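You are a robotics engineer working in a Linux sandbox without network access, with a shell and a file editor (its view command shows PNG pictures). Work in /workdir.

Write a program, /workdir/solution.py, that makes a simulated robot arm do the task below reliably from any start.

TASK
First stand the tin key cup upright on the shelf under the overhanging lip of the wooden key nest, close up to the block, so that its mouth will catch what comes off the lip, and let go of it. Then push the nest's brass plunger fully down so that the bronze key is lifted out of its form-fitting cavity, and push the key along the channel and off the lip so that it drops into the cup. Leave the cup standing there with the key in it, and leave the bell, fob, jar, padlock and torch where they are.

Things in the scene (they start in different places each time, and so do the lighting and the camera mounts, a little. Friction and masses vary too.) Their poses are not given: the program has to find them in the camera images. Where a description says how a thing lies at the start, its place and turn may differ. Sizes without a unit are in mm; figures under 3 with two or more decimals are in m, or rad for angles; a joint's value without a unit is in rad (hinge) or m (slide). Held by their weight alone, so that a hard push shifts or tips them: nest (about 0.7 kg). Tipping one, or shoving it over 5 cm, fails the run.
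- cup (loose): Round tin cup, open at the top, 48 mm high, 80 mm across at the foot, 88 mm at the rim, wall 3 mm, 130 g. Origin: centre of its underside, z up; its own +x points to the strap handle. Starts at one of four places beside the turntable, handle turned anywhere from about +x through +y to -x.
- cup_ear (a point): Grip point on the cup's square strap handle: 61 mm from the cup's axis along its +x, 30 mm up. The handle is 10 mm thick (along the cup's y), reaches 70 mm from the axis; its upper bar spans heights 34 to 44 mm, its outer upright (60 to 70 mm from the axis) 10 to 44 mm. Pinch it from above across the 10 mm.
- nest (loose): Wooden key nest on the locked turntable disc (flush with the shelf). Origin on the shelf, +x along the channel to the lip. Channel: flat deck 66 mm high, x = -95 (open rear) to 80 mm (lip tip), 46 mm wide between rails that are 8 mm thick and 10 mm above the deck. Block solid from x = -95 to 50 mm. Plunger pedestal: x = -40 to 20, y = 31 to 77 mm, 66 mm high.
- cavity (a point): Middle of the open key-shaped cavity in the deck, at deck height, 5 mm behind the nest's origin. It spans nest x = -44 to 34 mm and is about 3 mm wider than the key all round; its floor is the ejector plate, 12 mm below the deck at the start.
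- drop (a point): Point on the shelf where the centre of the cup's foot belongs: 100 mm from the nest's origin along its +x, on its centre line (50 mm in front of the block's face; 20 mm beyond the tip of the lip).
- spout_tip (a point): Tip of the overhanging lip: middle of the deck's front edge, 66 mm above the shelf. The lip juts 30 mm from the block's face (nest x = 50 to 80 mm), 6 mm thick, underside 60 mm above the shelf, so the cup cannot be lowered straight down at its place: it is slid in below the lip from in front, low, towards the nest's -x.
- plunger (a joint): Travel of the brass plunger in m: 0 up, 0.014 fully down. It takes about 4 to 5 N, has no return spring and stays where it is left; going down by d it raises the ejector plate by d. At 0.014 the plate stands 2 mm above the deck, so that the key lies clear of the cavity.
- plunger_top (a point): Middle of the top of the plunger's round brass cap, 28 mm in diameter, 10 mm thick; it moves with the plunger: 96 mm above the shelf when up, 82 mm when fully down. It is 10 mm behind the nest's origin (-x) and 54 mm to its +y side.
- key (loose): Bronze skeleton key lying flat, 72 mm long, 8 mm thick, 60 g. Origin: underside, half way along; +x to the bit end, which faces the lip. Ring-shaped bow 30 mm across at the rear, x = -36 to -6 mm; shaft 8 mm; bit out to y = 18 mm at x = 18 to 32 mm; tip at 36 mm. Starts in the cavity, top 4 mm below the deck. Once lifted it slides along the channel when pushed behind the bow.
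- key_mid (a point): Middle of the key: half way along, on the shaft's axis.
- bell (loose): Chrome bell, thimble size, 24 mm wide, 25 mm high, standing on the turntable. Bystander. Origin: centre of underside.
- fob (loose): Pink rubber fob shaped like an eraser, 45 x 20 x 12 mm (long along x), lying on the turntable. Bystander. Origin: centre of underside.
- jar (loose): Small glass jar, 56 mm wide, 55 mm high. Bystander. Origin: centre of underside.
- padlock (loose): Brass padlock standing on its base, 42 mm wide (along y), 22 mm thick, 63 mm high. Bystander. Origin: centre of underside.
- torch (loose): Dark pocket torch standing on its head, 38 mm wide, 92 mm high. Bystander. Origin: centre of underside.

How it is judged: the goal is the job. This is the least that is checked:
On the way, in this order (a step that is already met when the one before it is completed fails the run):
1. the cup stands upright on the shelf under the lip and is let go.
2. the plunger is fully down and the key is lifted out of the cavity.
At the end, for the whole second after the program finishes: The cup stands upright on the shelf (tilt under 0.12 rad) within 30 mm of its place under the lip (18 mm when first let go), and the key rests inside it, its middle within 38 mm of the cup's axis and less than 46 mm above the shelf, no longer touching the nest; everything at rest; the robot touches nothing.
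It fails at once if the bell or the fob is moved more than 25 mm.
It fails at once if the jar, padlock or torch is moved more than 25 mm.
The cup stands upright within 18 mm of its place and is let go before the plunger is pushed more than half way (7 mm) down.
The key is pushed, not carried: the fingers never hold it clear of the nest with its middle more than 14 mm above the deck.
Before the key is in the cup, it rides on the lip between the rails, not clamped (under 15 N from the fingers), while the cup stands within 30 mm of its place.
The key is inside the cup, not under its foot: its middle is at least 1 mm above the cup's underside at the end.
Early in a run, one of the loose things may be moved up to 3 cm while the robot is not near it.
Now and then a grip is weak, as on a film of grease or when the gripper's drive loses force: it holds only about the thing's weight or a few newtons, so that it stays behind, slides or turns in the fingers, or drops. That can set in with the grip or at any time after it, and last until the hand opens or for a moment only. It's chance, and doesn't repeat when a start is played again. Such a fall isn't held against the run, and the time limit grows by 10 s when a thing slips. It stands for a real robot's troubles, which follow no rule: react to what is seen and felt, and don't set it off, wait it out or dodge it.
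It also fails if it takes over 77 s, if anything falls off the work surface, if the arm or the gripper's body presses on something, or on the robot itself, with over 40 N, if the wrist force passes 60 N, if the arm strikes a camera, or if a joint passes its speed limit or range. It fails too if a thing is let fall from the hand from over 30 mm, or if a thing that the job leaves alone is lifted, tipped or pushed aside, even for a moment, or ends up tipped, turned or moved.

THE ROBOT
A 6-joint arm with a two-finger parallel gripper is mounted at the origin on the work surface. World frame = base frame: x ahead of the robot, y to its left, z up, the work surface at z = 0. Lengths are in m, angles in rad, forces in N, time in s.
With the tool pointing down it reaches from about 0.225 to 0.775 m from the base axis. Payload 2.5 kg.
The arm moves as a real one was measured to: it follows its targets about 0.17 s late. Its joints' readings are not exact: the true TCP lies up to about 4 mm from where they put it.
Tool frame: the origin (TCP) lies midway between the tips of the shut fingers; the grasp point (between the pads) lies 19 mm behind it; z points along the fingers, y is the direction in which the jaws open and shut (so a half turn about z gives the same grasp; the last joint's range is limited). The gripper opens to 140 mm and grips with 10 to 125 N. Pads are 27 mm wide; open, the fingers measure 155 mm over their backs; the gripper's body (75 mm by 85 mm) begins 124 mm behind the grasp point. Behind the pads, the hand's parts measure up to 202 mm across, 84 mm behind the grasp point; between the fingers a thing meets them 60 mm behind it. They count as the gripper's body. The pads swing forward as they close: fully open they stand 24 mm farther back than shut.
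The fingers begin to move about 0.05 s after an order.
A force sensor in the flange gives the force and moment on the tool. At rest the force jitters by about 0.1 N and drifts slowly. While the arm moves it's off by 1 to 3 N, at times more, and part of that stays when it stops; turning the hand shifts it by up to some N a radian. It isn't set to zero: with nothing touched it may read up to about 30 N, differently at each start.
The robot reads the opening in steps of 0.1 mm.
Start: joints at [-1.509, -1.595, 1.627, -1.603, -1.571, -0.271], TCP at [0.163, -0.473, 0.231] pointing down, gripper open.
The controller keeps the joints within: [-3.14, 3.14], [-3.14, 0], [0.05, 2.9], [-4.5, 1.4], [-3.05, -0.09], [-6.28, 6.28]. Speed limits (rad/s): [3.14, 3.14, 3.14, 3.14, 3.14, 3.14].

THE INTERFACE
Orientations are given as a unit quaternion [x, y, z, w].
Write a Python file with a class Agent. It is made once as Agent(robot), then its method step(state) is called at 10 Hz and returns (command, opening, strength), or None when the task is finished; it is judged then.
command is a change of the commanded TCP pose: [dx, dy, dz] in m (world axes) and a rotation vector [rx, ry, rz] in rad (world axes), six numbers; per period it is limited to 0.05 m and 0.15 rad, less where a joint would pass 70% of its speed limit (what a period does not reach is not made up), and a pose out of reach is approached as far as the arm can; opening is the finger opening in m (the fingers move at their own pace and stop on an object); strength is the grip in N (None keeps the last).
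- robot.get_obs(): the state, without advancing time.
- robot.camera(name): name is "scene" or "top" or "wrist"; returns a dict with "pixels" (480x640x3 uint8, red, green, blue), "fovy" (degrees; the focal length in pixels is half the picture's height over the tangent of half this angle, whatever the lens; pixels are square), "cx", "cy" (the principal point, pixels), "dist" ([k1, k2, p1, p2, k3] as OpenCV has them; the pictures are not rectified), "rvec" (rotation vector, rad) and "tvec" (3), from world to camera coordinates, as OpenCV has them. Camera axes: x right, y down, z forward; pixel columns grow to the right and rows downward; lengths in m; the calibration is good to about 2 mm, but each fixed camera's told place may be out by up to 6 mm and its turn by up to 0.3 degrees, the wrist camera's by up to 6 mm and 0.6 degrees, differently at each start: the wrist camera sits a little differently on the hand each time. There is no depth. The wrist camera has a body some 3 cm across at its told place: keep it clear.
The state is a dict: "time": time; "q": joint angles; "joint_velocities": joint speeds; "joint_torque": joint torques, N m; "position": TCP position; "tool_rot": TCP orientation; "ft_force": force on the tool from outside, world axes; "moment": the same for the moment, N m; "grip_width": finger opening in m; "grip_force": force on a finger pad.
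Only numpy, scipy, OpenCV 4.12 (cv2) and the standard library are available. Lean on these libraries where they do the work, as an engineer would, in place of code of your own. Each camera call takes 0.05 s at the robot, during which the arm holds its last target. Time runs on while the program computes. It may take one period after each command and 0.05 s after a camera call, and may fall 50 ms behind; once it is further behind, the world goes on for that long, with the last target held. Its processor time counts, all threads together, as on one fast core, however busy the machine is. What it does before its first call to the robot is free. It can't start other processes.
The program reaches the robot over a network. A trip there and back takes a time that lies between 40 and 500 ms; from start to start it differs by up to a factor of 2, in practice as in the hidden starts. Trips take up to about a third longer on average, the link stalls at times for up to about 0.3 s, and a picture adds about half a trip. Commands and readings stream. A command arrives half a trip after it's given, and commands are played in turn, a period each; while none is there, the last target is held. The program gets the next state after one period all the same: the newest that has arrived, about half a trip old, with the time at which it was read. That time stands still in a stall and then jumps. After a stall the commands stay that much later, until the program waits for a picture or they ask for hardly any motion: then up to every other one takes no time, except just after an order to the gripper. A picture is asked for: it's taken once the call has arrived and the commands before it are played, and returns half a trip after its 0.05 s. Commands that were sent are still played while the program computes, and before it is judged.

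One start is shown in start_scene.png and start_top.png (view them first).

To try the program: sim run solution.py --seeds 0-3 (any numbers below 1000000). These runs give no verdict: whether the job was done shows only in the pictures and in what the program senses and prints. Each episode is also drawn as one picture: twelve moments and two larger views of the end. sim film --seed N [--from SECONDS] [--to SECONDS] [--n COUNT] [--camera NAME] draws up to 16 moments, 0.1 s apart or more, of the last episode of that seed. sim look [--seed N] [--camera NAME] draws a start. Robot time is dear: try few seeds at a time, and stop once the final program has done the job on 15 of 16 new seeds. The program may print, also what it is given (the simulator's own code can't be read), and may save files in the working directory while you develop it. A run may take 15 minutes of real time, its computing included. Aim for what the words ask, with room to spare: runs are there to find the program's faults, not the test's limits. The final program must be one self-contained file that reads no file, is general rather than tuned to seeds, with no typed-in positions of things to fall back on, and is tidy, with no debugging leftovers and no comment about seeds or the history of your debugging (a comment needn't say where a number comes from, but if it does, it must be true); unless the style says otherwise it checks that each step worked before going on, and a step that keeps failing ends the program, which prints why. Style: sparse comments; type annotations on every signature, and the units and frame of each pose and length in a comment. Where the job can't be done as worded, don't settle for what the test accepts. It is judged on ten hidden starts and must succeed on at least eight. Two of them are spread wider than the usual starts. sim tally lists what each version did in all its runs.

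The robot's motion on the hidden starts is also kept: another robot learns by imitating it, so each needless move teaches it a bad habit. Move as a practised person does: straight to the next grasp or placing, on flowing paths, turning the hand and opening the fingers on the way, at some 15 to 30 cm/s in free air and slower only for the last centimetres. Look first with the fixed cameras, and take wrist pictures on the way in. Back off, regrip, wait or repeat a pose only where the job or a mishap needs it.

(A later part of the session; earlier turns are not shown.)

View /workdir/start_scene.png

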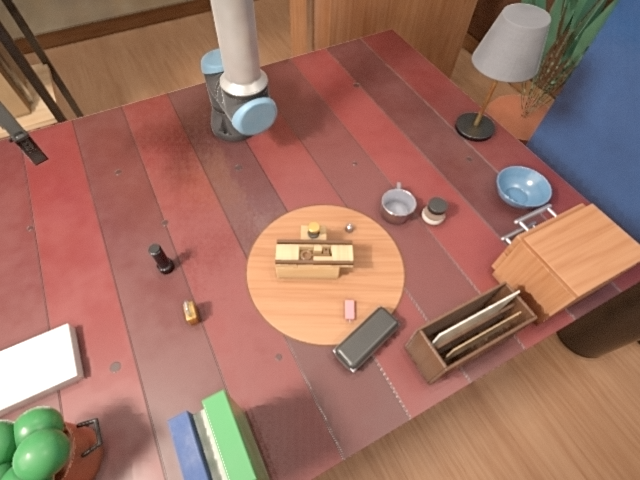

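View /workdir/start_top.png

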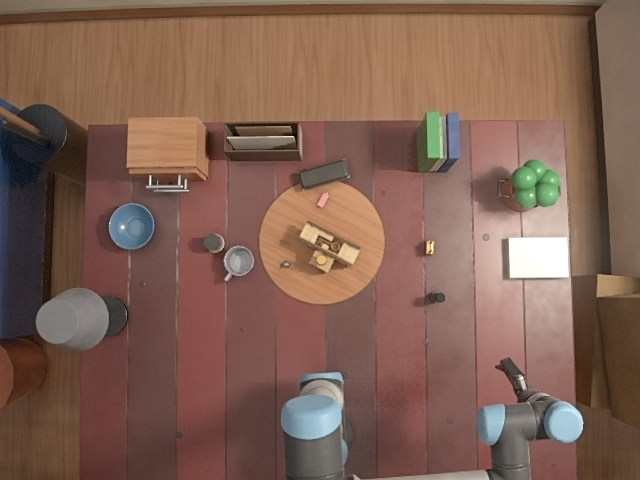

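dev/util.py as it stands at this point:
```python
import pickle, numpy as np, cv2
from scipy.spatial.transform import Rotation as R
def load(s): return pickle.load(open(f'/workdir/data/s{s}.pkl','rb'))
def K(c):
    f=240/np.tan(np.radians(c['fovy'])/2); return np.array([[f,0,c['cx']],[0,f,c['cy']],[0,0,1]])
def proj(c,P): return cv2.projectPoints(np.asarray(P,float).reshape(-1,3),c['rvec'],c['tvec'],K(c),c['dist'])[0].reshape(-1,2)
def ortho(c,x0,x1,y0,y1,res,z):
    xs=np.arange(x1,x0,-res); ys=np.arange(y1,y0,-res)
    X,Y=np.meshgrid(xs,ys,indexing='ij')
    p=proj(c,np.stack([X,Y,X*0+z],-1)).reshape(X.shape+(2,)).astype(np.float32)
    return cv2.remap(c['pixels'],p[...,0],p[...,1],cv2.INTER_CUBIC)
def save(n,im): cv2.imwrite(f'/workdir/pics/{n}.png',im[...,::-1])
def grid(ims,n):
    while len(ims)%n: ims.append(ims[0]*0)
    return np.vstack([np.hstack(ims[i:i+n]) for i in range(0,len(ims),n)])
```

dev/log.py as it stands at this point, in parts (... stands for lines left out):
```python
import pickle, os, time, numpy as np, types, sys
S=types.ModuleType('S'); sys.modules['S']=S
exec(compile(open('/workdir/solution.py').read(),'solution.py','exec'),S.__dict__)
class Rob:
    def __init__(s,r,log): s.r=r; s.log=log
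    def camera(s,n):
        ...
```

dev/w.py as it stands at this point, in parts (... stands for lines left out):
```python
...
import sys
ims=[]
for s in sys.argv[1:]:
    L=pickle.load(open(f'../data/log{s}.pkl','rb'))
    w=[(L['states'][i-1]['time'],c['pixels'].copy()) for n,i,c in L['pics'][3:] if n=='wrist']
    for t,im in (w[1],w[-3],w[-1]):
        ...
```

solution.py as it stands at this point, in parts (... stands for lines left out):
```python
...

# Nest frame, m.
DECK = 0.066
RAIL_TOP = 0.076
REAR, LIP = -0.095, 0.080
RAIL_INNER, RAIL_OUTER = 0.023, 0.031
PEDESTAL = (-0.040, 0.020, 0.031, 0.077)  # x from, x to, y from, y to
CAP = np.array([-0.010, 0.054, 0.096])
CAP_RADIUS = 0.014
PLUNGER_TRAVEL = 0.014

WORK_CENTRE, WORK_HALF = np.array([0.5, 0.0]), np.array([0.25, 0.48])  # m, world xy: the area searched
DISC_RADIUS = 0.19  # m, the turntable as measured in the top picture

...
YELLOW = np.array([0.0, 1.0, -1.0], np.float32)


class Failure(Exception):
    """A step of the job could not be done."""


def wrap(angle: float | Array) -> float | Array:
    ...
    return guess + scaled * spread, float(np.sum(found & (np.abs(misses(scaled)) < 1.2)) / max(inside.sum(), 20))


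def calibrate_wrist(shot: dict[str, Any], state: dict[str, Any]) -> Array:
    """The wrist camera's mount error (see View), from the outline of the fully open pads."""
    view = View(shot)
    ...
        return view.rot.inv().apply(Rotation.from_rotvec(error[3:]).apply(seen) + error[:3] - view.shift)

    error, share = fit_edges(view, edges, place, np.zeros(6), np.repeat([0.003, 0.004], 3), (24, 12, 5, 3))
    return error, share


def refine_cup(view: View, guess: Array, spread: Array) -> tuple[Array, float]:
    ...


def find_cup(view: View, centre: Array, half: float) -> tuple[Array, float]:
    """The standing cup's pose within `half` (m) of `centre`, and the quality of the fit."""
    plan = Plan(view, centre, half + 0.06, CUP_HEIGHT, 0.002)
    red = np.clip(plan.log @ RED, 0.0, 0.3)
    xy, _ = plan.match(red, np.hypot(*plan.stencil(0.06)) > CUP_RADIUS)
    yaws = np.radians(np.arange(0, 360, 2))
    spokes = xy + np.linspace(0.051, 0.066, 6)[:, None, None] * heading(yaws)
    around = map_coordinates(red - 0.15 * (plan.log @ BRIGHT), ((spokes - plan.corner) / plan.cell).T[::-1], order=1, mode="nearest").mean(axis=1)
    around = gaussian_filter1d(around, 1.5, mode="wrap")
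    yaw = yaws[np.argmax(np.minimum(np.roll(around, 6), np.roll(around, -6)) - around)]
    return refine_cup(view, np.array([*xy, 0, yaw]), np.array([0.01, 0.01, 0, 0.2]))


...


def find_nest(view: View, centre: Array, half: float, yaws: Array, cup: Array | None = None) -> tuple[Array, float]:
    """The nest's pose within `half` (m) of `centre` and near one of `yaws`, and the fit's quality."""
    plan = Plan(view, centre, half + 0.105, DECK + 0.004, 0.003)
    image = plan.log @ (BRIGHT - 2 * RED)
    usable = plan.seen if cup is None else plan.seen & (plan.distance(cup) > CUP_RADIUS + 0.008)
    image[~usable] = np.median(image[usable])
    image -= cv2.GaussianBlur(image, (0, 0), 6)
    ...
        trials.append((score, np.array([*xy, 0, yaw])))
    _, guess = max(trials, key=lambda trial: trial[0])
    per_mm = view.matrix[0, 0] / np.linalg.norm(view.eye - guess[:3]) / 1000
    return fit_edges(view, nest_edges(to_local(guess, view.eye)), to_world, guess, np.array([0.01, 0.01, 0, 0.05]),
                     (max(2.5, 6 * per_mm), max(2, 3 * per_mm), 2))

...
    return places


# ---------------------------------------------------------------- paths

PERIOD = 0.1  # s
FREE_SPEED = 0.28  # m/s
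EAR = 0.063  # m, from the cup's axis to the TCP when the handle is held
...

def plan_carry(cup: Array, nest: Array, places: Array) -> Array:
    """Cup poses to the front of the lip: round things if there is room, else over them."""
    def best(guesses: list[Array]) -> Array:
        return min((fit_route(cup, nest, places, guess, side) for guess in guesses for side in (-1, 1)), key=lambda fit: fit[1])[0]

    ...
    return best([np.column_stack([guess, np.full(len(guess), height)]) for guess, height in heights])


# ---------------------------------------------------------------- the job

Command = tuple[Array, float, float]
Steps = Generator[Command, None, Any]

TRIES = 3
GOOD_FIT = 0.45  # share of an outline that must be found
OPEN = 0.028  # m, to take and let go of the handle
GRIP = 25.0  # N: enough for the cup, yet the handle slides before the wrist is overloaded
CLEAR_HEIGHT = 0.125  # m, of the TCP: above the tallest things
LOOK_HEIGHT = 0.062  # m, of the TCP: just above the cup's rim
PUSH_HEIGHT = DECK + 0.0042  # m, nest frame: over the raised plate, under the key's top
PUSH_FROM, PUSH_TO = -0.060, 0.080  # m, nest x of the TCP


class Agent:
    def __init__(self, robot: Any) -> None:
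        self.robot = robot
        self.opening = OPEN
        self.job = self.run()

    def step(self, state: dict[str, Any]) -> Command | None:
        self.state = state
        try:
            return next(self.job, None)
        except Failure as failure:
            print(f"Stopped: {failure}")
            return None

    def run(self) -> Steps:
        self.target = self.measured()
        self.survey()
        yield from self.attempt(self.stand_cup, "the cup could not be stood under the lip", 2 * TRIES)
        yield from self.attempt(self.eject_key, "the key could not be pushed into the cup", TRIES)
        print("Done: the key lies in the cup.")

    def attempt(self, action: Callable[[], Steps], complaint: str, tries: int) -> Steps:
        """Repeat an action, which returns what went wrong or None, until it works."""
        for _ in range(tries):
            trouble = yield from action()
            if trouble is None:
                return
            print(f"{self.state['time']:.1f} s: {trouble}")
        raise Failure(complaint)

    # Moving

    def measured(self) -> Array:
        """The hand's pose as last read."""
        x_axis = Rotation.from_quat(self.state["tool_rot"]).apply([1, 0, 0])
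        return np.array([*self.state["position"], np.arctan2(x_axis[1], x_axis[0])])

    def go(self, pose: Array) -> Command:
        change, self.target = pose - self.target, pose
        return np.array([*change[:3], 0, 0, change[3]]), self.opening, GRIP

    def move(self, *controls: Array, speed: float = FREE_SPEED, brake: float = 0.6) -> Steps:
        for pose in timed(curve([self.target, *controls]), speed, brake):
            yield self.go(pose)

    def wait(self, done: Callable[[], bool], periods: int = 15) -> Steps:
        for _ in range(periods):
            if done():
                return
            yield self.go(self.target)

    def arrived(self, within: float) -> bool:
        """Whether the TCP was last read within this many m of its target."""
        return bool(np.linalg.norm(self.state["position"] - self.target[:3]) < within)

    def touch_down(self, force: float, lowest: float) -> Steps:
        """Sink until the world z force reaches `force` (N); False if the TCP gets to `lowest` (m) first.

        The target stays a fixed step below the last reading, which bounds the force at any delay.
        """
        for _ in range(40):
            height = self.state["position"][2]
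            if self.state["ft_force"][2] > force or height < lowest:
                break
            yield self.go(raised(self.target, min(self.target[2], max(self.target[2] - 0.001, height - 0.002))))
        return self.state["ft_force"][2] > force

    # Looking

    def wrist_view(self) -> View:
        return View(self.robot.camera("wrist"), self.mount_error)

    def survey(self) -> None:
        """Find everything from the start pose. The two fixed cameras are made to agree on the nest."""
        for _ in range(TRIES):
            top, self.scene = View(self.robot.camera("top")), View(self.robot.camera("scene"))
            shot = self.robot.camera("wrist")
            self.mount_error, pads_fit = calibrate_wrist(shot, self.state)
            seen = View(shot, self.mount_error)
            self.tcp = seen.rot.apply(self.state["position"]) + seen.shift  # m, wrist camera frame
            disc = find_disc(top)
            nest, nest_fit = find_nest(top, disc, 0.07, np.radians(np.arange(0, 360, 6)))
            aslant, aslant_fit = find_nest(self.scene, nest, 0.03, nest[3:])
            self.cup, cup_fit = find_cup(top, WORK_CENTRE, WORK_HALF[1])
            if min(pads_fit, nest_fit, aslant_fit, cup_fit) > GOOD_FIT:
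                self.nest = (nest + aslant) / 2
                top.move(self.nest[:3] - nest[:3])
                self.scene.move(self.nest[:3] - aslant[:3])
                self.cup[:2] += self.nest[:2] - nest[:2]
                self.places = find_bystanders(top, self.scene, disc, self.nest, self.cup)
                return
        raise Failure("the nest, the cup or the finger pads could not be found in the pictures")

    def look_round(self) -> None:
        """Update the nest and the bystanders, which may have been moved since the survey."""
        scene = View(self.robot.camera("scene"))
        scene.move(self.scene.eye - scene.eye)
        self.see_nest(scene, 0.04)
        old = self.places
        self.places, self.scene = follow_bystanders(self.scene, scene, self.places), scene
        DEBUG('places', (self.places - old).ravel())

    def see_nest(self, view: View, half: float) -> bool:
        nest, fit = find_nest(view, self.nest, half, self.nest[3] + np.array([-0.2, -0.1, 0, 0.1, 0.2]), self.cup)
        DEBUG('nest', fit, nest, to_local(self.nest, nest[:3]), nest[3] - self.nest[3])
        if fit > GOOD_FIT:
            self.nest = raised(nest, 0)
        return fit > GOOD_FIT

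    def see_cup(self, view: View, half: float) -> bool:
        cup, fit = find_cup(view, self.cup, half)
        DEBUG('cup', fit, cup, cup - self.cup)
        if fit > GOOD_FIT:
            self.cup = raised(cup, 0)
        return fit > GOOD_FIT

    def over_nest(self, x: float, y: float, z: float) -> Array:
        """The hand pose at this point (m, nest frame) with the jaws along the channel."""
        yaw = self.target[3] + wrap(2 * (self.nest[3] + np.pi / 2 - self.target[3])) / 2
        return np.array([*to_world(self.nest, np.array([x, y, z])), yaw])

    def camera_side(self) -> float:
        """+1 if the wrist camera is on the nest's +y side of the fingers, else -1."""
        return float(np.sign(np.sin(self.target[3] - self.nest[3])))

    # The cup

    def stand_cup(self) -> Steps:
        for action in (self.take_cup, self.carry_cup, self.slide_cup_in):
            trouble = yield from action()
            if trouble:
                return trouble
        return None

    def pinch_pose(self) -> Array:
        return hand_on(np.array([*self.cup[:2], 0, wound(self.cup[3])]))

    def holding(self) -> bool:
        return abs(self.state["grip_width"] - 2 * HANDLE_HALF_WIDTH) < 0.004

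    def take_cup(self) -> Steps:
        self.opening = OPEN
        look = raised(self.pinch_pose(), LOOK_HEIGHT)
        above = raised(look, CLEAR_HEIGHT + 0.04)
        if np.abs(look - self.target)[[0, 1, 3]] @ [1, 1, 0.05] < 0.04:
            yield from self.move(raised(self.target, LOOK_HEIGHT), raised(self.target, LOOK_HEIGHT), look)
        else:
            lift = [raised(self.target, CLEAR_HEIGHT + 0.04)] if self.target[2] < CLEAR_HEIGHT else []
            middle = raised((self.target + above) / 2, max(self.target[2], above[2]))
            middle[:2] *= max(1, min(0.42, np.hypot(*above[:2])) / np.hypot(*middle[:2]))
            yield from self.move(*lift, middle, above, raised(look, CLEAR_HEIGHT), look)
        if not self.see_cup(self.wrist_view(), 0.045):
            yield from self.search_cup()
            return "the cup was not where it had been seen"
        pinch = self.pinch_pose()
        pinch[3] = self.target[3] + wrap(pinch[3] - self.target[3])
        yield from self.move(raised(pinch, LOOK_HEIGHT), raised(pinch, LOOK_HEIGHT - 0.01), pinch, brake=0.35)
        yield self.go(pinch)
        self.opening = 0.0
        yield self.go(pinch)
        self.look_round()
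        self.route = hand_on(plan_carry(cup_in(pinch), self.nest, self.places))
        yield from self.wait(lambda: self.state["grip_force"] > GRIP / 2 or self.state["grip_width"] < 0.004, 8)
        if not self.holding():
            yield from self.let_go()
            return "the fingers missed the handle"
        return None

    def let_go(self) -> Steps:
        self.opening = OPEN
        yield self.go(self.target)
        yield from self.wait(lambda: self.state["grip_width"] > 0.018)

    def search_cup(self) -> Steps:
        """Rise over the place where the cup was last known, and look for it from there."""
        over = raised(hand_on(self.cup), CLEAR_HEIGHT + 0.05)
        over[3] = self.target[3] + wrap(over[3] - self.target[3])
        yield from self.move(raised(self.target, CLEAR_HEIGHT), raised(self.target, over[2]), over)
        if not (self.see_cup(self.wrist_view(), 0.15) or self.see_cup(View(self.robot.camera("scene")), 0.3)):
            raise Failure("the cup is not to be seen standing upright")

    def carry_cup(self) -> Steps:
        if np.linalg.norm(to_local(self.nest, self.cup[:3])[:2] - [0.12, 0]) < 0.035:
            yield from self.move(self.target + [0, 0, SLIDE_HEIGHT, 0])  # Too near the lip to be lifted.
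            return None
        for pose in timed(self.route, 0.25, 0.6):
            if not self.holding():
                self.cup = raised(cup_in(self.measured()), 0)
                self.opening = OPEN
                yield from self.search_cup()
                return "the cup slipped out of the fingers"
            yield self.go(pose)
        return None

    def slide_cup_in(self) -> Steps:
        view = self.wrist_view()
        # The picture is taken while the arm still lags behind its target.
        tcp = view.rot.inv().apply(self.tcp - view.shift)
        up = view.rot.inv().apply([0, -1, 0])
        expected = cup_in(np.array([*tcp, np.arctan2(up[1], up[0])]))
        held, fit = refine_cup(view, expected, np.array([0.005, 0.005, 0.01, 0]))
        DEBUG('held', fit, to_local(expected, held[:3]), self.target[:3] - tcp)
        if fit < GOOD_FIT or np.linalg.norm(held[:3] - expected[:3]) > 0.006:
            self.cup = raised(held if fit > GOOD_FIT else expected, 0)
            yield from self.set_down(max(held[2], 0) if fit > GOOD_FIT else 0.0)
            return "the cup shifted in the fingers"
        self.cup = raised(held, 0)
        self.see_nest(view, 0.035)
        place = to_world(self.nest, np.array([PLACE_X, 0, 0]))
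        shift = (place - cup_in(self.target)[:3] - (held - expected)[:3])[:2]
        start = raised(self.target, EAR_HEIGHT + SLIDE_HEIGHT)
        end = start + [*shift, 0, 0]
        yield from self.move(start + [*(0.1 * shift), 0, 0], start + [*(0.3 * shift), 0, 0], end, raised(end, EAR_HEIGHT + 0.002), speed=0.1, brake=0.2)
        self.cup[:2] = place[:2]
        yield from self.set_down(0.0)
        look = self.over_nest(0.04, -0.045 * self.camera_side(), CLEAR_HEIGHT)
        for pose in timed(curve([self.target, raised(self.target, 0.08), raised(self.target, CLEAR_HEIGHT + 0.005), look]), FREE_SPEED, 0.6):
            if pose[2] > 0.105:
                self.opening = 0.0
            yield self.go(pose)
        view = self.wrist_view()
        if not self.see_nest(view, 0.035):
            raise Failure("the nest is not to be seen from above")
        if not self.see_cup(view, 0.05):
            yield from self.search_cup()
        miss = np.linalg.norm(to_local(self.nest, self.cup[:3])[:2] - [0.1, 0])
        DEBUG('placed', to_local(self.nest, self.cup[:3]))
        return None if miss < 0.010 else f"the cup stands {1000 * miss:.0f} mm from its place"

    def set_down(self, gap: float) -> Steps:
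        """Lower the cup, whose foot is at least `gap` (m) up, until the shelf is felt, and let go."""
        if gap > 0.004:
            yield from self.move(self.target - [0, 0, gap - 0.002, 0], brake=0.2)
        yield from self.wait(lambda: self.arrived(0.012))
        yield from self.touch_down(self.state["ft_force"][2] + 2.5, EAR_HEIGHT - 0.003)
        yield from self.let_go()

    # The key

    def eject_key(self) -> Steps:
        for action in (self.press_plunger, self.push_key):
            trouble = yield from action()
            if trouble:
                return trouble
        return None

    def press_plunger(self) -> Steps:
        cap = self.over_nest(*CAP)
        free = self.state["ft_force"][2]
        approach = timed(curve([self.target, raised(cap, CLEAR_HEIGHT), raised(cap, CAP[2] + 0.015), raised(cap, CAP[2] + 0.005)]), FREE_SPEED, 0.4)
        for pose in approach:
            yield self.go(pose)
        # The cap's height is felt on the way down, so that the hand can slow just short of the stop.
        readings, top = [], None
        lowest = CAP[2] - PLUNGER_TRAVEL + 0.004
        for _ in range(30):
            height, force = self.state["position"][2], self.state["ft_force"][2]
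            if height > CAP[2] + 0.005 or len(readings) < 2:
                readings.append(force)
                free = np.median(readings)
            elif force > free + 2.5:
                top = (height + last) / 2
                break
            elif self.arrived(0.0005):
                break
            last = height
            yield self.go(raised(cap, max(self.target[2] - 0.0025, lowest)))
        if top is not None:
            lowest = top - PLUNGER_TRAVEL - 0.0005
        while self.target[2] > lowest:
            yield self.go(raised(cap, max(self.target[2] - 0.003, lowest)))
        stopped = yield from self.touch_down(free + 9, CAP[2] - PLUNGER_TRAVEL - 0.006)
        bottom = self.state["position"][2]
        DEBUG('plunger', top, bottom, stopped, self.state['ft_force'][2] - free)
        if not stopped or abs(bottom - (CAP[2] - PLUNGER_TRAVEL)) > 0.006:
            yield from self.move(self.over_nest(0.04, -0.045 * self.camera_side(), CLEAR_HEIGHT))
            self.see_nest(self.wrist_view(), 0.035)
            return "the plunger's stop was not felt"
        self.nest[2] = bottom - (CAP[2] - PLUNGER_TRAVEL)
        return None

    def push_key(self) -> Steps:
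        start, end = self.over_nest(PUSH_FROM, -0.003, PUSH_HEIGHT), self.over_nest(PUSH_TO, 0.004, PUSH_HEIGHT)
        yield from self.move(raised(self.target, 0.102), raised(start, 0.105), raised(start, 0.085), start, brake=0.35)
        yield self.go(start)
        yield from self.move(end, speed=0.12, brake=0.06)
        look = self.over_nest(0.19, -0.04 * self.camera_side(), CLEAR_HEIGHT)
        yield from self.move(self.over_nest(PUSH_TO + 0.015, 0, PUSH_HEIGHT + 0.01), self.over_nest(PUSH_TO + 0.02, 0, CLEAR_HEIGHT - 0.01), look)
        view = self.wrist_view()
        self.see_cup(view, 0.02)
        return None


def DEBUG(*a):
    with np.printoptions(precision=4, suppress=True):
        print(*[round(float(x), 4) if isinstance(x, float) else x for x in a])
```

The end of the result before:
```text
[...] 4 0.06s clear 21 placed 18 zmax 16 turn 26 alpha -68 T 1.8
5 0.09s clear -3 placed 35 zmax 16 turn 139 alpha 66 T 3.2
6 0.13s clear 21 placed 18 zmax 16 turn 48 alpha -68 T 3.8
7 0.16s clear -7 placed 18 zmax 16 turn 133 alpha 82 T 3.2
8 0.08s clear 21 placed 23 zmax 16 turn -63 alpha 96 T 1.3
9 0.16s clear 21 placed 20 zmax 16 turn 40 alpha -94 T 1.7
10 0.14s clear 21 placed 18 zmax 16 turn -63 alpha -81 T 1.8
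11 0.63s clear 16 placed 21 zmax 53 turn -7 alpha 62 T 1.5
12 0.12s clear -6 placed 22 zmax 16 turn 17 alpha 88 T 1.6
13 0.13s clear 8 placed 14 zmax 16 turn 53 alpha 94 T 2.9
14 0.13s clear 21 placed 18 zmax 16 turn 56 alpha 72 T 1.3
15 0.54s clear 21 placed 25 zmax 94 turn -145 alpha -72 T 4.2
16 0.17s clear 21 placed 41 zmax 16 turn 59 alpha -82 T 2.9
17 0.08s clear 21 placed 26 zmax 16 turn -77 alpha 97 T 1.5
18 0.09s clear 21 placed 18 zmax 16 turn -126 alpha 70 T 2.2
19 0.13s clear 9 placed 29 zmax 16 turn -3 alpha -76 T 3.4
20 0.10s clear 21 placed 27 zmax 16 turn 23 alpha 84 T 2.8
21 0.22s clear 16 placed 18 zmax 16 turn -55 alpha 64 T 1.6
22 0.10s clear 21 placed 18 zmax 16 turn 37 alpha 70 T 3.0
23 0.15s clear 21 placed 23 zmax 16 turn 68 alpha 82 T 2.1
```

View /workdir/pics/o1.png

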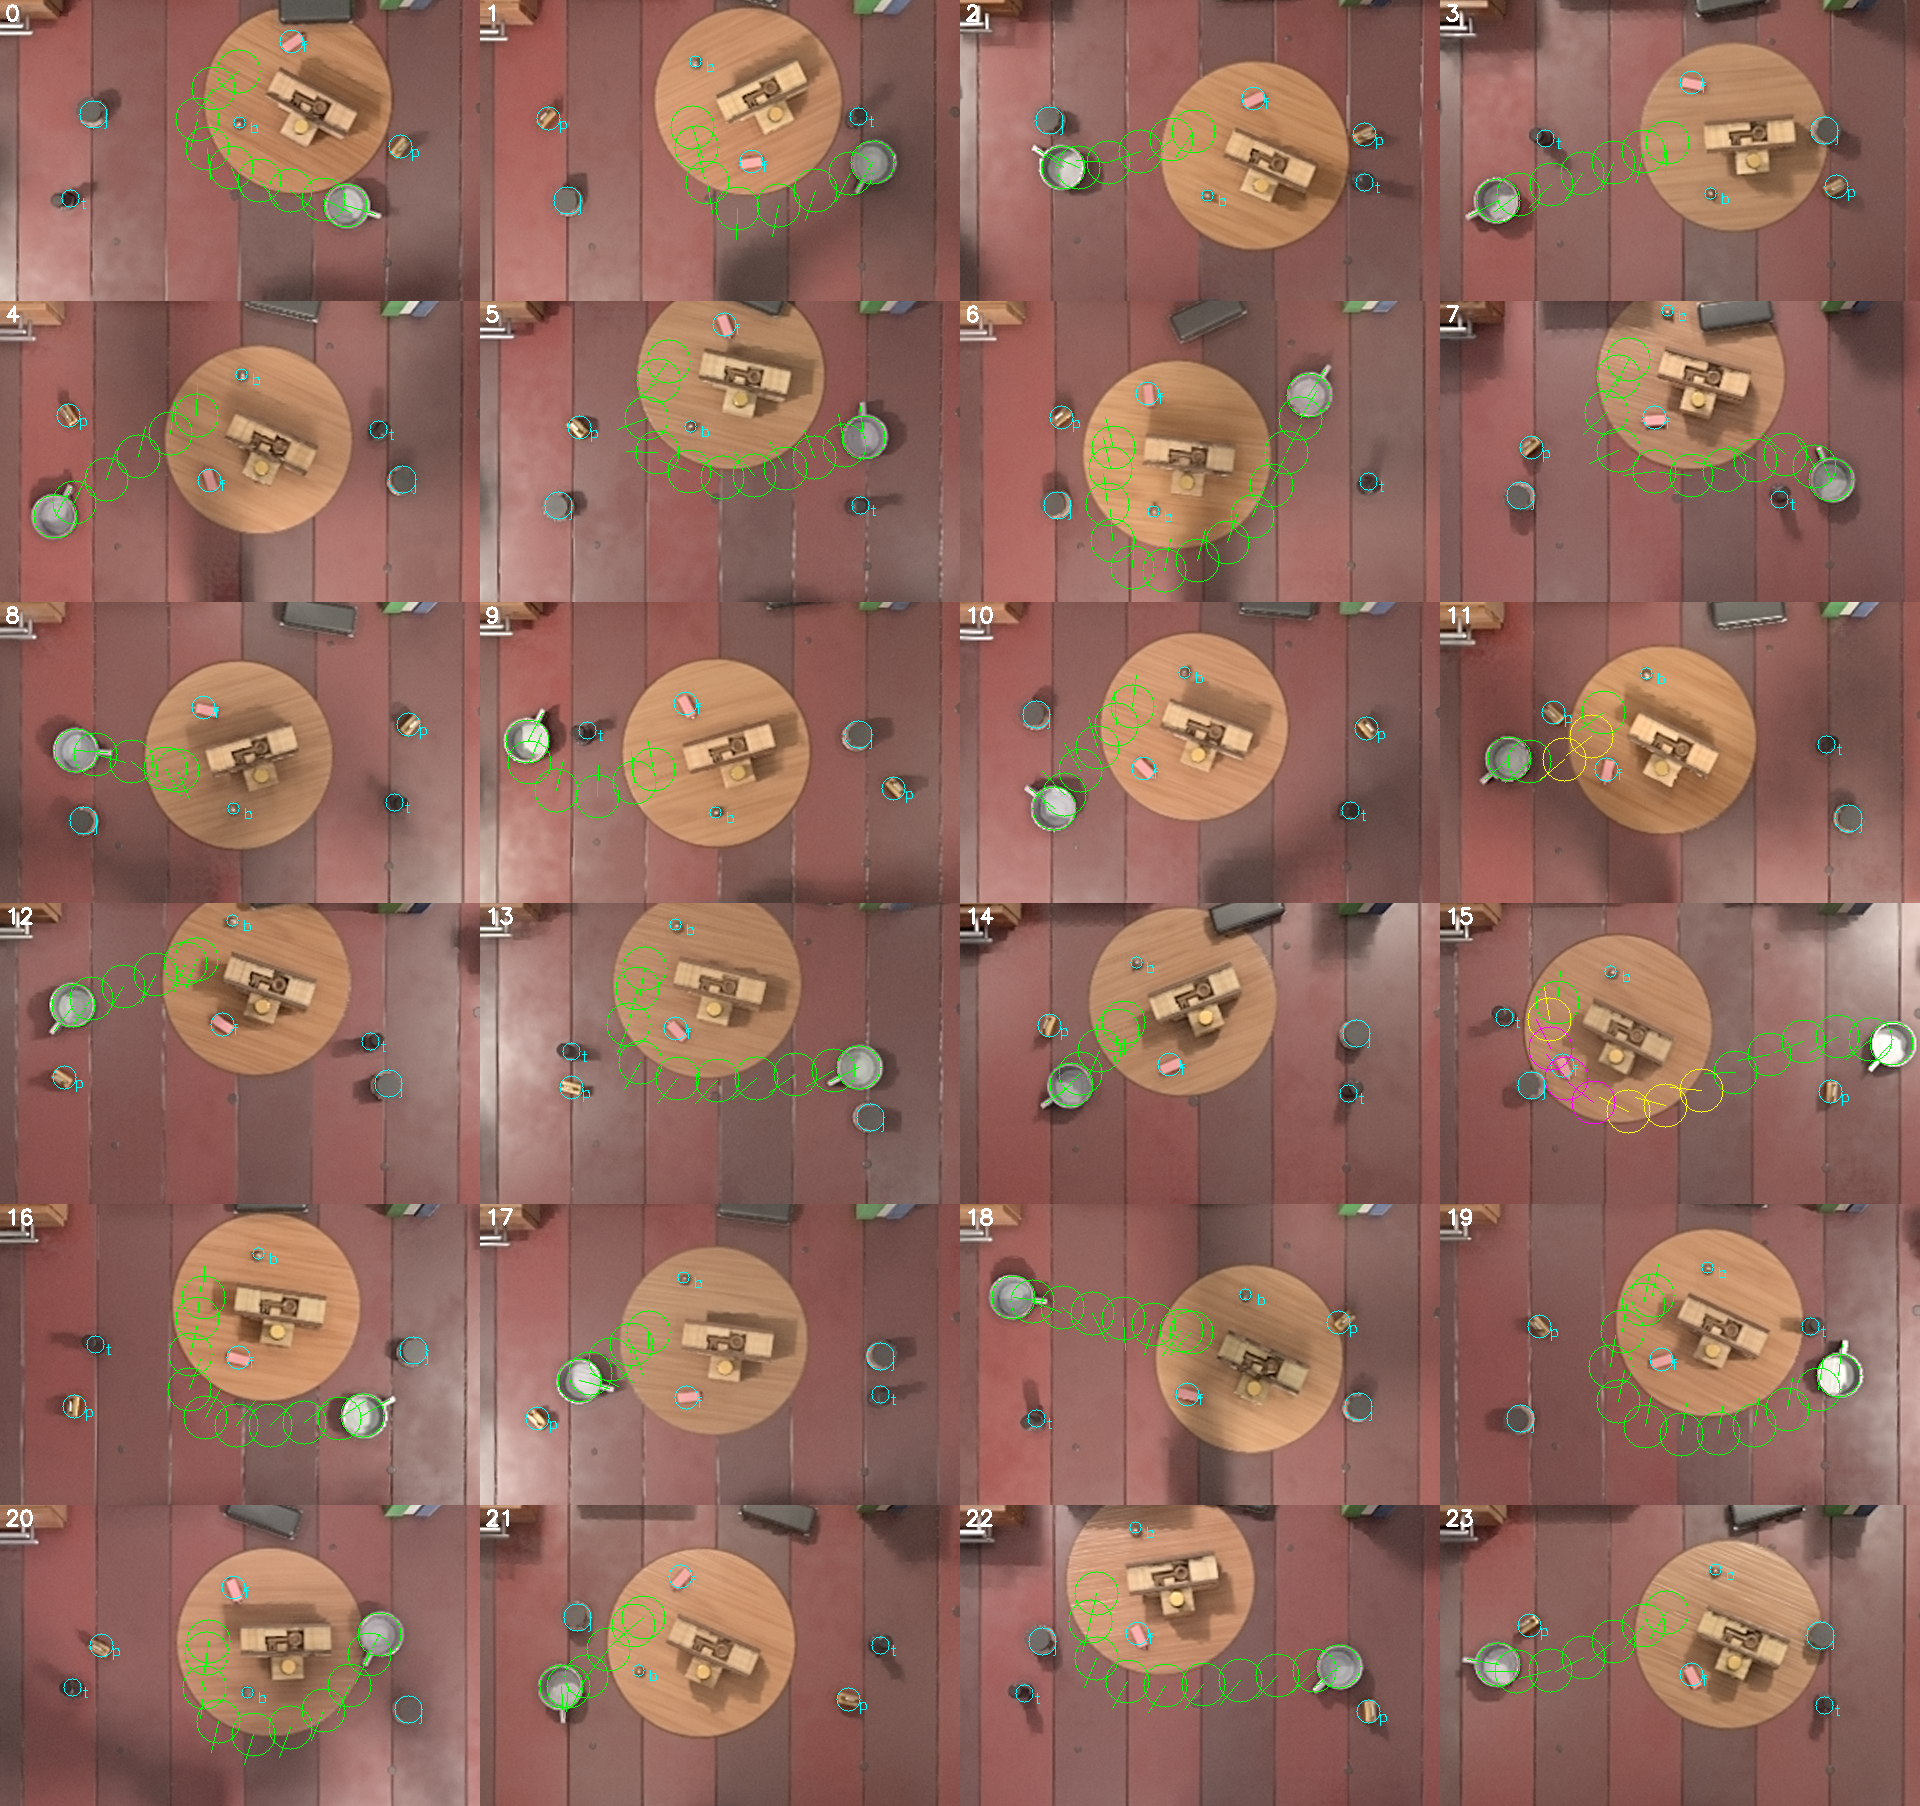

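```bash
cd /workdir; python3 - <<'E'
s=open('solution.py').read()
def rep(a,b):
    global s
    assert s.count(a)==1,a
    s=s.replace(a,b)
s=s[:s.index("# ---------------------------------------------------------------- the job")]
rep('''def calibrate_wrist''','''def calibrate_wrist''')
rep("    return error, share\n","    return error if share > GOOD_FIT else np.zeros(6)\n")
rep("\n\nclass Failure","\nGOOD_FIT = 0.45  # share of an outline that must be found in a picture\n\n\nclass Failure")
rep('''    """The standing cup's pose within `half` (m) of `centre`, and the quality of the fit."""''',
'''    """The standing cup's pose within `half` (m) of `centre`, and the quality of the fit.

    If `centre` is a pose, a handle near its yaw is preferred.
    """''')
rep('''    yaw = yaws[np.argmax(np.minimum(np.roll(around, 6), np.roll(around, -6)) - around)]
    return refine_cup(view, np.array([*xy, 0, yaw]), np.array([0.01, 0.01, 0, 0.2]))''',
'''    handle = np.minimum(np.roll(around, 6), np.roll(around, -6)) - around
    if len(centre) == 4:
        handle[abs(wrap(yaws - centre[3])) > 0.7] *= 0.4
    return refine_cup(view, np.array([*xy, 0, yaws[handle.argmax()]]), np.array([0.01, 0.01, 0, 0.2]))''')
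rep('''and near one of `yaws`, and the fit's quality."""''','''and near one of `yaws`, and the fit's quality.

    A single yaw is kept as it is. The picture of a cup at pose `cup` is ignored.
    """''')
rep("np.array([0.01, 0.01, 0, 0.05])","np.array([0.01, 0.01, 0, 0.05 * (len(yaws) > 1)])")
rep('''

# ---------------------------------------------------------------- paths''','''

def find_key(view: View, cup: Array, nest: Array) -> tuple[bool, bool]:
    """Whether bronze shows in the cup's mouth, and whether it reaches up to the lip's edge."""
    plan = Plan(view, cup, CUP_RADIUS, CUP_HEIGHT, 0.001)
    to_eye = (view.eye[:2] - plan.xy) / (view.eye[2] - CUP_HEIGHT)
    from_lip = np.min([nest_distance(nest, plan.xy + to_eye * (z - CUP_HEIGHT))[..., 0] for z in (LIP_UNDERSIDE, RAIL_TOP)], axis=0)
    mouth = (plan.distance(cup) < CUP_RADIUS - 0.006) & (from_lip > 0.001)
    warmth = plan.log @ (RED + YELLOW)
    bronze = mouth & (warmth > np.percentile(warmth[mouth], 30) + 0.25)
    return bool(bronze.sum() > 200), bool((bronze & (from_lip < 0.0035)).sum() > 20)  # Cells of 1 mm^2.


# ---------------------------------------------------------------- paths''')
rep("RAIL_TOP = 0.076\n","LIP_UNDERSIDE = 0.060\nRAIL_TOP = 0.076\n")
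s+='''# ---------------------------------------------------------------- the job

Command = tuple[Array, float, float]
Steps = Generator[Command, None, Any]
Action = Generator[Command, None, str | None]  # Returns what went wrong, if anything.

OPEN = 0.028  # m, to take and let go of the handle
GRIP = 25.0  # N: ample for the cup, yet the handle slides before the wrist is overloaded
CLEAR_HEIGHT = 0.125  # m, world z of the TCP: above the tallest things
LOOK_HEIGHT = 0.062  # m, world z of the TCP: just above the cup's rim
LOW_HAND = EAR_HEIGHT + 0.028  # m, world z of the TCP below which a held cup is over free shelf
PUSH_HEIGHT = DECK + 0.0042  # m, nest z of the TCP: over the raised plate, under the key's top


class Agent:
    def __init__(self, robot: Any) -> None:
        self.robot = robot
        self.opening = OPEN
        self.job = self.run()

    def step(self, state: dict[str, Any]) -> Command | None:
        self.state = state
        try:
            return next(self.job, None)
        except Failure as failure:
            print(f"Stopped: {failure}.")
            return None

    def run(self) -> Steps:
        self.target = self.measured()
        self.survey()
        yield from self.attempt((self.take_cup, self.carry_cup, self.slide_cup_in, self.check_cup), 8,
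                                "the cup could not be stood under the lip")
        yield from self.attempt((self.press_plunger, self.push_key, self.check_key), 3,
                                "the key could not be pushed into the cup")
        print("Done: the key lies in the cup.")

    def attempt(self, actions: tuple[Callable[[], Action], ...], tries: int, complaint: str) -> Steps:
        """Do the actions in turn, starting over whenever one goes wrong."""
        for _ in range(tries):
            for action in actions:
                trouble = yield from action()
                if trouble:
                    print(f"At {self.state['time']:.1f} s {trouble}.")
                    break
            else:
                return
        raise Failure(complaint)

    # Moving

    def measured(self) -> Array:
        """The hand's pose as last read."""
        x_axis = Rotation.from_quat(self.state["tool_rot"]).apply([1, 0, 0])
        return np.array([*self.state["position"], np.arctan2(x_axis[1], x_axis[0])])

    def go(self, pose: Array) -> Command:
        change, self.target = pose - self.target, pose
        return np.array([*change[:3], 0, 0, change[3]]), self.opening, GRIP

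    def move(self, *controls: Array, speed: float = FREE_SPEED, brake: float = 0.6) -> Steps:
        """Along the spline with these control poses; see `timed` for speed and brake."""
        for pose in timed(curve([self.target, *controls]), speed, brake):
            yield self.go(pose)

    def wait(self, done: Callable[[], bool], periods: int = 15) -> Steps:
        for _ in range(periods):
            if done():
                return
            yield self.go(self.target)

    def touch_down(self, force: float, lowest: float, lead: float = 0.002) -> Steps:
        """Sink until the world z force passes `force` (N); False if the TCP gets to z `lowest` (m) first.

        The target stays at most `lead` (m) below the last reading, which bounds the force at any delay.
        """
        for _ in range(50):
            height = self.state["position"][2]
            if self.state["ft_force"][2] > force or height < lowest:
                break
            yield self.go(raised(self.target, np.clip(height - lead, self.target[2] - lead / 2, self.target[2])))
        return self.state["ft_force"][2] > force

    def over_nest(self, x: float, y: float, z: float) -> Array:
        """The hand pose at this point (m, nest frame) with the jaws along the channel."""
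        yaw = self.target[3] + wrap(2 * (self.nest[3] + np.pi / 2 - self.target[3])) / 2
        return np.array([*to_world(self.nest, np.array([x, y, z])), yaw])

    def lookout(self, x: float) -> Array:
        """The hand pose, at this nest x (m), from which the fingers do not hide the channel."""
        return self.over_nest(x, -0.045 * np.sign(np.sin(self.target[3] - self.nest[3])), CLEAR_HEIGHT)

    # Looking

    def wrist_view(self) -> View:
        return View(self.robot.camera("wrist"), self.mount_error)

    def survey(self) -> None:
        """Find everything from the start pose. The two fixed cameras are made to agree on the nest."""
        shot = self.robot.camera("wrist")
        self.mount_error = calibrate_wrist(shot, self.state)
        wrist = View(shot, self.mount_error)
        self.tcp = wrist.rot.apply(self.state["position"]) + wrist.shift  # m, wrist camera frame
        for _ in range(3):
            top, self.scene = View(self.robot.camera("top")), View(self.robot.camera("scene"))
            disc = find_disc(top)
            nest, nest_fit = find_nest(top, disc, 0.07, np.radians(np.arange(0, 360, 6)))
            aslant, aslant_fit = find_nest(self.scene, nest, 0.03, nest[3] + NEST_TURNS)
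            self.nest = (nest + aslant) / 2
            top.move(self.nest[:3] - nest[:3])
            self.scene.move(self.nest[:3] - aslant[:3])
            self.cup, cup_fit = find_cup(top, WORK_CENTRE, WORK_HALF[1])
            if min(nest_fit, aslant_fit, cup_fit) > GOOD_FIT:
                self.places = find_bystanders(top, self.scene, disc, self.nest, self.cup)
                return
        raise Failure("the fixed cameras do not show the nest and the cup")

    def look_round(self) -> None:
        """Update the nest and the bystanders, which may have been moved since the last look."""
        scene = View(self.robot.camera("scene"))
        scene.move(self.scene.eye - scene.eye)
        self.see_nest(scene, NEST_TURNS)
        self.places, self.scene = follow_bystanders(self.scene, scene, self.places), scene

    def see_nest(self, view: View, turns: Array) -> bool:
        """Update the nest's pose, trying these turns from its last yaw."""
        nest, fit = find_nest(view, self.nest, 0.04, self.nest[3] + turns, self.cup)
        if fit > GOOD_FIT:
            self.nest = nest
        return fit > GOOD_FIT

    def see_cup(self, view: View, half: float = 0.045) -> bool:
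        """Update the standing cup's pose, searching `half` (m) round the last one."""
        cup, fit = find_cup(view, self.cup, half)
        if fit > GOOD_FIT:
            self.cup = cup
        return fit > GOOD_FIT

    def search_cup(self) -> Steps:
        """Rise over the place where the cup was last known, and look for it from there."""
        self.opening = OPEN
        over = raised(self.pinch_pose(), CLEAR_HEIGHT + 0.05)
        yield from self.move(raised(self.target, CLEAR_HEIGHT), raised(self.target, over[2]), over)
        if not (self.see_cup(self.wrist_view(), 0.15) or self.see_cup(View(self.robot.camera("scene")), 0.4)):
            raise Failure("the cup is not to be seen standing upright")

    def seat_error(self, view: View) -> Array | None:
        """World offset (m) of the held cup from its proper place in the fingers; None if it has slipped."""
        # The arm lags behind its target, so the hand's pose is taken from the picture's.
        tcp, picture_up = view.rot.inv().apply([self.tcp - view.shift, [0, -1, 0]])
        seated = cup_in(np.array([*tcp, np.arctan2(picture_up[1], picture_up[0])]))
        seen, fit = refine_cup(view, seated, np.array([0.005, 0.005, 0.01, 0]))
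        error = (seen - seated)[:3]
        return error if fit > GOOD_FIT and np.linalg.norm(error) < 0.006 else None

    # The cup

    def pinch_pose(self) -> Array:
        pose = hand_on(np.array([*self.cup[:2], 0, wound(self.cup[3])]))
        turn = wrap(pose[3] - self.target[3])
        if abs(turn) < 0.8:
            pose[3] = self.target[3] + turn
        return pose

    def holding(self) -> bool:
        return abs(self.state["grip_width"] - 2 * HANDLE_HALF_WIDTH) < 0.004

    def firm(self) -> bool:
        return self.state["grip_force"] > 0.6 * GRIP

    def take_cup(self) -> Action:
        self.opening = OPEN
        if self.target[2] > LOW_HAND:
            look = raised(self.pinch_pose(), LOOK_HEIGHT)
            above = raised(look, CLEAR_HEIGHT + 0.04)
            middle = raised((self.target + above) / 2, max(self.target[2], above[2]))
            middle[:2] *= max(1, min(0.42, np.hypot(*above[:2])) / np.hypot(*middle[:2]))  # Bow away from the base.
            yield from self.move(middle, above, raised(look, CLEAR_HEIGHT), look)
        if not self.see_cup(self.wrist_view()):
            yield from self.search_cup()
            return "the cup was not where it had been seen"
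        pinch = self.pinch_pose()
        over_handle = [raised(pinch, LOOK_HEIGHT), raised(pinch, LOOK_HEIGHT - 0.01)]
        if self.target[2] > LOW_HAND:
            yield from self.move(*over_handle, pinch, brake=0.35)
        elif np.linalg.norm((pinch - self.target) * [1, 1, 0, 0.03]) < 0.012:
            yield from self.move(pinch, brake=0.2)
        else:
            yield from self.move(*[raised(self.target, LOOK_HEIGHT + 0.01)] * 2, *over_handle, pinch, brake=0.35)
        yield self.go(pinch)
        self.unloaded = self.state["ft_force"][2]
        self.opening = 0.0
        yield self.go(pinch)
        self.look_round()
        self.route = plan_carry(cup_in(pinch), self.nest, self.places)
        self.state = self.robot.get_obs()
        yield from self.wait(lambda: self.state["grip_width"] < 0.012)
        yield from self.wait(self.firm, 2)
        if self.holding() and self.firm():
            return None
        trouble = "the grip on the handle was weak" if self.holding() else "the fingers missed the handle"
        yield from self.let_go()
        return trouble

    def carry_cup(self) -> Action:
        route = hand_on(self.route)
        # A route that climbs over something is broken at the foot of the climb, to check the grip.
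        climb = int(np.argmax(route[:, 2] > LOW_HAND))
        if climb:
            if trouble := (yield from self.carry_along(route[:climb])):
                return trouble
            if self.seat_error(self.wrist_view()) is None:
                yield from self.set_down()
                return "the cup turned in the fingers"
        return (yield from self.carry_along(route[max(climb - 1, 0):]))

    def carry_along(self, path: Array) -> Action:
        for pose in timed(path, 0.25, 0.6):
            if not self.holding():
                self.cup = raised(cup_in(self.measured()), 0)
                yield from self.search_cup()
                return "the cup slipped out of the fingers"
            if not self.firm() and pose[2] < LOW_HAND:
                yield self.go((self.target + pose) / 2)
                yield from self.set_down()
                return "the grip went weak"
            yield self.go(pose)
        return None

    def slide_cup_in(self) -> Action:
        view = self.wrist_view()
        error = self.seat_error(view)
        if error is None:
            yield from self.set_down()
            return "the cup turned in the fingers"
        self.cup = raised(cup_in(self.target), 0)
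        self.see_nest(view, np.zeros(1))  # Only the lip is in view, which says little about the yaw.
        shift = np.append((to_world(self.nest, np.array([PLACE_X, 0, 0])) - self.cup[:3] - error)[:2], [0, 0])
        low = raised(self.target, EAR_HEIGHT + SLIDE_HEIGHT)
        yield from self.move(low + 0.1 * shift, low + 0.3 * shift, low + shift, raised(low + shift, EAR_HEIGHT + 0.001),
                             speed=0.1, brake=0.2)
        yield from self.set_down()
        return None

    def set_down(self) -> Steps:
        """Lower the cup until the shelf is felt or the hand is as low as it took it, and let go."""
        yield from self.touch_down(self.unloaded + 2.5, EAR_HEIGHT, 0.003 if self.target[2] > EAR_HEIGHT + 0.003 else 0.0015)
        self.cup = raised(cup_in(self.target), 0)
        yield from self.let_go()

    def let_go(self) -> Steps:
        self.opening = OPEN
        yield from self.wait(lambda: self.state["grip_width"] > 0.018)

    def check_cup(self) -> Action:
        """Look at the cup and the nest on the way to the plunger."""
        path = curve([self.target, raised(self.target, 0.08), raised(self.target, CLEAR_HEIGHT + 0.005), self.lookout(0.04)])
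        for pose in timed(path, FREE_SPEED, 0.6):
            if pose[2] > 0.105:
                self.opening = 0.0
            yield self.go(pose)
        view = self.wrist_view()
        if not self.see_nest(view, NEST_TURNS):
            self.look_round()
        if not self.see_cup(view):
            yield from self.search_cup()
        miss = self.cup_miss()
        return None if miss < 0.012 else f"the cup stood {1000 * miss:.0f} mm from its place"

    def cup_miss(self) -> float:
        """The cup's distance (m) from its place under the lip."""
        return float(np.linalg.norm(to_local(self.nest, self.cup[:3])[:2] - [DROP_X, 0]))

    # The key

    def press_plunger(self) -> Action:
        self.opening = 0.0
        self.nest[2] = 0.0
        cap, bottom = self.over_nest(*CAP), CAP[2] - PLUNGER_TRAVEL
        yield from self.move(raised(cap, CLEAR_HEIGHT), raised(cap, CAP[2] + 0.015), raised(cap, CAP[2] + 0.005), brake=0.4)
        # The cap's height is felt on the way down, so that the hand need only creep at the stop.
        free_forces, last_free, depth = [], np.inf, bottom + 0.004
        for _ in range(30):
            height, force = self.state["position"][2], self.state["ft_force"][2]
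            if height > CAP[2] + 0.004 or not free_forces:
                free_forces.append(force)
            elif force > np.median(free_forces) + 2.2:
                if last_free > CAP[2] - 0.004:
                    depth = np.clip(last_free - 0.0015 - PLUNGER_TRAVEL, bottom - 0.0015, depth)
                break
            elif height < depth + 0.0005:
                break
            last_free = height
            yield self.go(raised(cap, max(self.target[2] - 0.0025, depth)))
        while self.target[2] > depth:
            yield self.go(raised(cap, max(self.target[2] - 0.003, depth)))
        stopped = yield from self.touch_down(np.median(free_forces) + 9, bottom - 0.006)
        error = self.state["position"][2] - bottom
        if not stopped or error > 0.006:
            yield from self.look_again()
            return "the plunger's stop was not felt"
        self.nest[2] = error  # The stop gives the nest's height as the joints read it.
        return None

    def look_again(self) -> Steps:
        yield from self.move(raised(self.target, CLEAR_HEIGHT), self.lookout(0.04))
        self.see_nest(self.wrist_view(), NEST_TURNS)

    def push_key(self) -> Action:
        # The stroke slants towards +y, against the key's bent to veer to the side of its bit,
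        # and slows at the lip, so that the key tips off it well inside the cup's mouth.
        start, end = self.over_nest(-0.060, -0.003, PUSH_HEIGHT), self.over_nest(LIP, 0.004, PUSH_HEIGHT)
        yield from self.move(raised(self.target, 0.102), raised(start, 0.105), raised(start, 0.085), start, brake=0.35)
        yield self.go(start)
        forces = []
        for pose in timed(curve([start, end]), 0.12, 0.06):
            forces.append(-self.state["ft_force"][:2] @ heading(self.nest[3]))
            if min(forces[-3:]) > np.median(forces[:3]) + 3.5:
                yield from self.look_again()
                return "the push was blocked"
            yield self.go(pose)
        return None

    def look_into_cup(self) -> Steps:
        """Draw back to where the camera sees under the lip; returns what find_key does."""
        ahead = self.target + [*(0.015 * heading(self.nest[3])), 0.01, 0]
        yield from self.move(ahead, raised(ahead, CLEAR_HEIGHT), raised(ahead, CLEAR_HEIGHT + 0.005), self.lookout(0.20))
        view = self.wrist_view()
        if not self.see_cup(view) or self.cup_miss() > 0.028:
            raise Failure("the cup was knocked from its place")
        return find_key(view, self.cup, self.nest)

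    def check_key(self) -> Action:
        inside, at_lip = yield from self.look_into_cup()
        if inside and at_lip:
            print("The key may be leaning on the lip: sweeping along its edge.")
            start, end = (self.over_nest(LIP + 0.012, y, CUP_HEIGHT + 0.007) for y in (-0.05, 0.02))
            yield from self.move(raised(start, CLEAR_HEIGHT), raised(start, 0.1), start, brake=0.35)
            yield from self.move(end, speed=0.06)
            inside, _ = yield from self.look_into_cup()
        return None if inside else "no key was seen in the cup"
'''
rep("PLUNGER_TRAVEL = 0.014\n","PLUNGER_TRAVEL = 0.014\nDROP_X = 0.100\n")
rep("GOOD_FIT = 0.45 ","NEST_TURNS = np.linspace(-0.2, 0.2, 5)  # rad, tried round a known yaw\nGOOD_FIT = 0.45 ")
rep('''    def best(guesses''','''    if to_local(nest, cup[:3])[0] > LIP and nest_distance(nest, cup[:2])[0] < CUP_RADIUS + 0.03:
        return curve([cup, raised(cup, SLIDE_HEIGHT)])  # Already there, and perhaps under the lip.

    def best(guesses''')
open('solution.py','w').write(s)
s=open('dev/log.py').read()
s=s.replace("class Rob:",'''def P(*a):
    with np.printoptions(precision=1,suppress=True,linewidth=200): print(*[round(float(x),2) if isinstance(x,float) else x for x in a])
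def spy(name,show):
    f=getattr(S,name)
    def g(*a,**k):
        r=f(*a,**k); show(a,r); return r
    setattr(S,name,g)
K=np.array([1e3,1e3,1e3,57.3])
def dp(a,b):
    d=a-b; d[3]=S.wrap(d[3]); return d*K
spy('find_nest',lambda a,r: len(a[1])==4 and P('  nest',r[1],dp(r[0],a[1])))
spy('find_cup',lambda a,r: len(a[1])==4 and P('  cup',r[1],dp(r[0],a[1])))
spy('refine_cup',lambda a,r: a[2][2]>0 and P('  held',r[1],dp(r[0],a[1])))
spy('follow_bystanders',lambda a,r: np.abs(r-a[2]).max()>0.003 and P('  moved',(r-a[2]).ravel()*1e3))
spy('plan_carry',lambda a,r: P('  route zmax',r[:,2].max()*1e3,'gap',S.clearances(r,a[1],a[2],0.012)[:,:-1].min()*1e3,'alpha',S.wrap(r[-1,3]-a[1][3])*57.3))
spy('find_key',lambda a,r: P('  key',r,'cup at',S.to_local(a[2],a[1][:3])*1e3,'nest z',a[2][2]*1e3))
class Rob:''')
open('dev/log.py','w').write(s)
E
cd dev; cat > k.py <<'E'
from util import *
import sys; sys.path.insert(0,'..')
from solution import *
import solution
ims=[]
for s in sys.argv[1:]:
    L=pickle.load(open(f'../data/log{s}.pkl','rb')); pics=L['pics']
    w=[c for n,i,c in pics if n=='wrist']; e=calibrate_wrist(w[0],L['states'][0])
    top=View([c for n,i,c in pics if n=='top'][0]); nest,_=find_nest(top,find_disc(top),0.07,np.radians(np.arange(0,360,6)))
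    nest,_=find_nest(View(w[-2],e),nest,.04,nest[3]+NEST_TURNS)
    for c in w[-2:]:
        v=View(c,e); cup,q=find_cup(v,to_world(nest,np.array([.1,0,0]))[:2],.03)
        plan = Plan(v, cup, CUP_RADIUS, CUP_HEIGHT, 0.001)
        to_eye = (v.eye[:2] - plan.xy) / (v.eye[2] - CUP_HEIGHT)
        from_lip = np.min([nest_distance(nest, plan.xy + to_eye * (z - CUP_HEIGHT))[..., 0] for z in (LIP_UNDERSIDE, RAIL_TOP)], axis=0)
        mouth = (plan.distance(cup) < CUP_RADIUS - 0.006) & (from_lip > 0.001)
        warmth = plan.log @ (RED + YELLOW)
        bronze = mouth & (warmth > np.percentile(warmth[mouth], 30) + 0.25)
        print(s,find_key(v,cup,nest),bronze.sum(),(bronze&(from_lip<.0035)).sum(),end=' | ')
        im=np.clip(np.exp(plan.log)-8,0,255).astype(np.uint8); m=im.copy(); m[~mouth]//=3; m[bronze]=(0,255,0)
        ims+=[cv2.resize(x,None,fx=2.5,fy=2.5) for x in (im,m)]
    print()
save('o1',grid(ims,8))
E
python3 k.py 1 4 15 19 21
```

View /workdir/pics/o1.png

```text
1 (False, False) 0 0 | 1 (True, True) 622 34 | 
4 (False, False) 0 0 | 4 (True, False) 733 0 | 
15 (False, False) 6 6 | 15 (True, True) 598 49 | 
19 (False, False) 0 0 | 19 (True, True) 592 25 | 
21 (False, False) 0 0 | 21 (True, True) 629 45 |
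```

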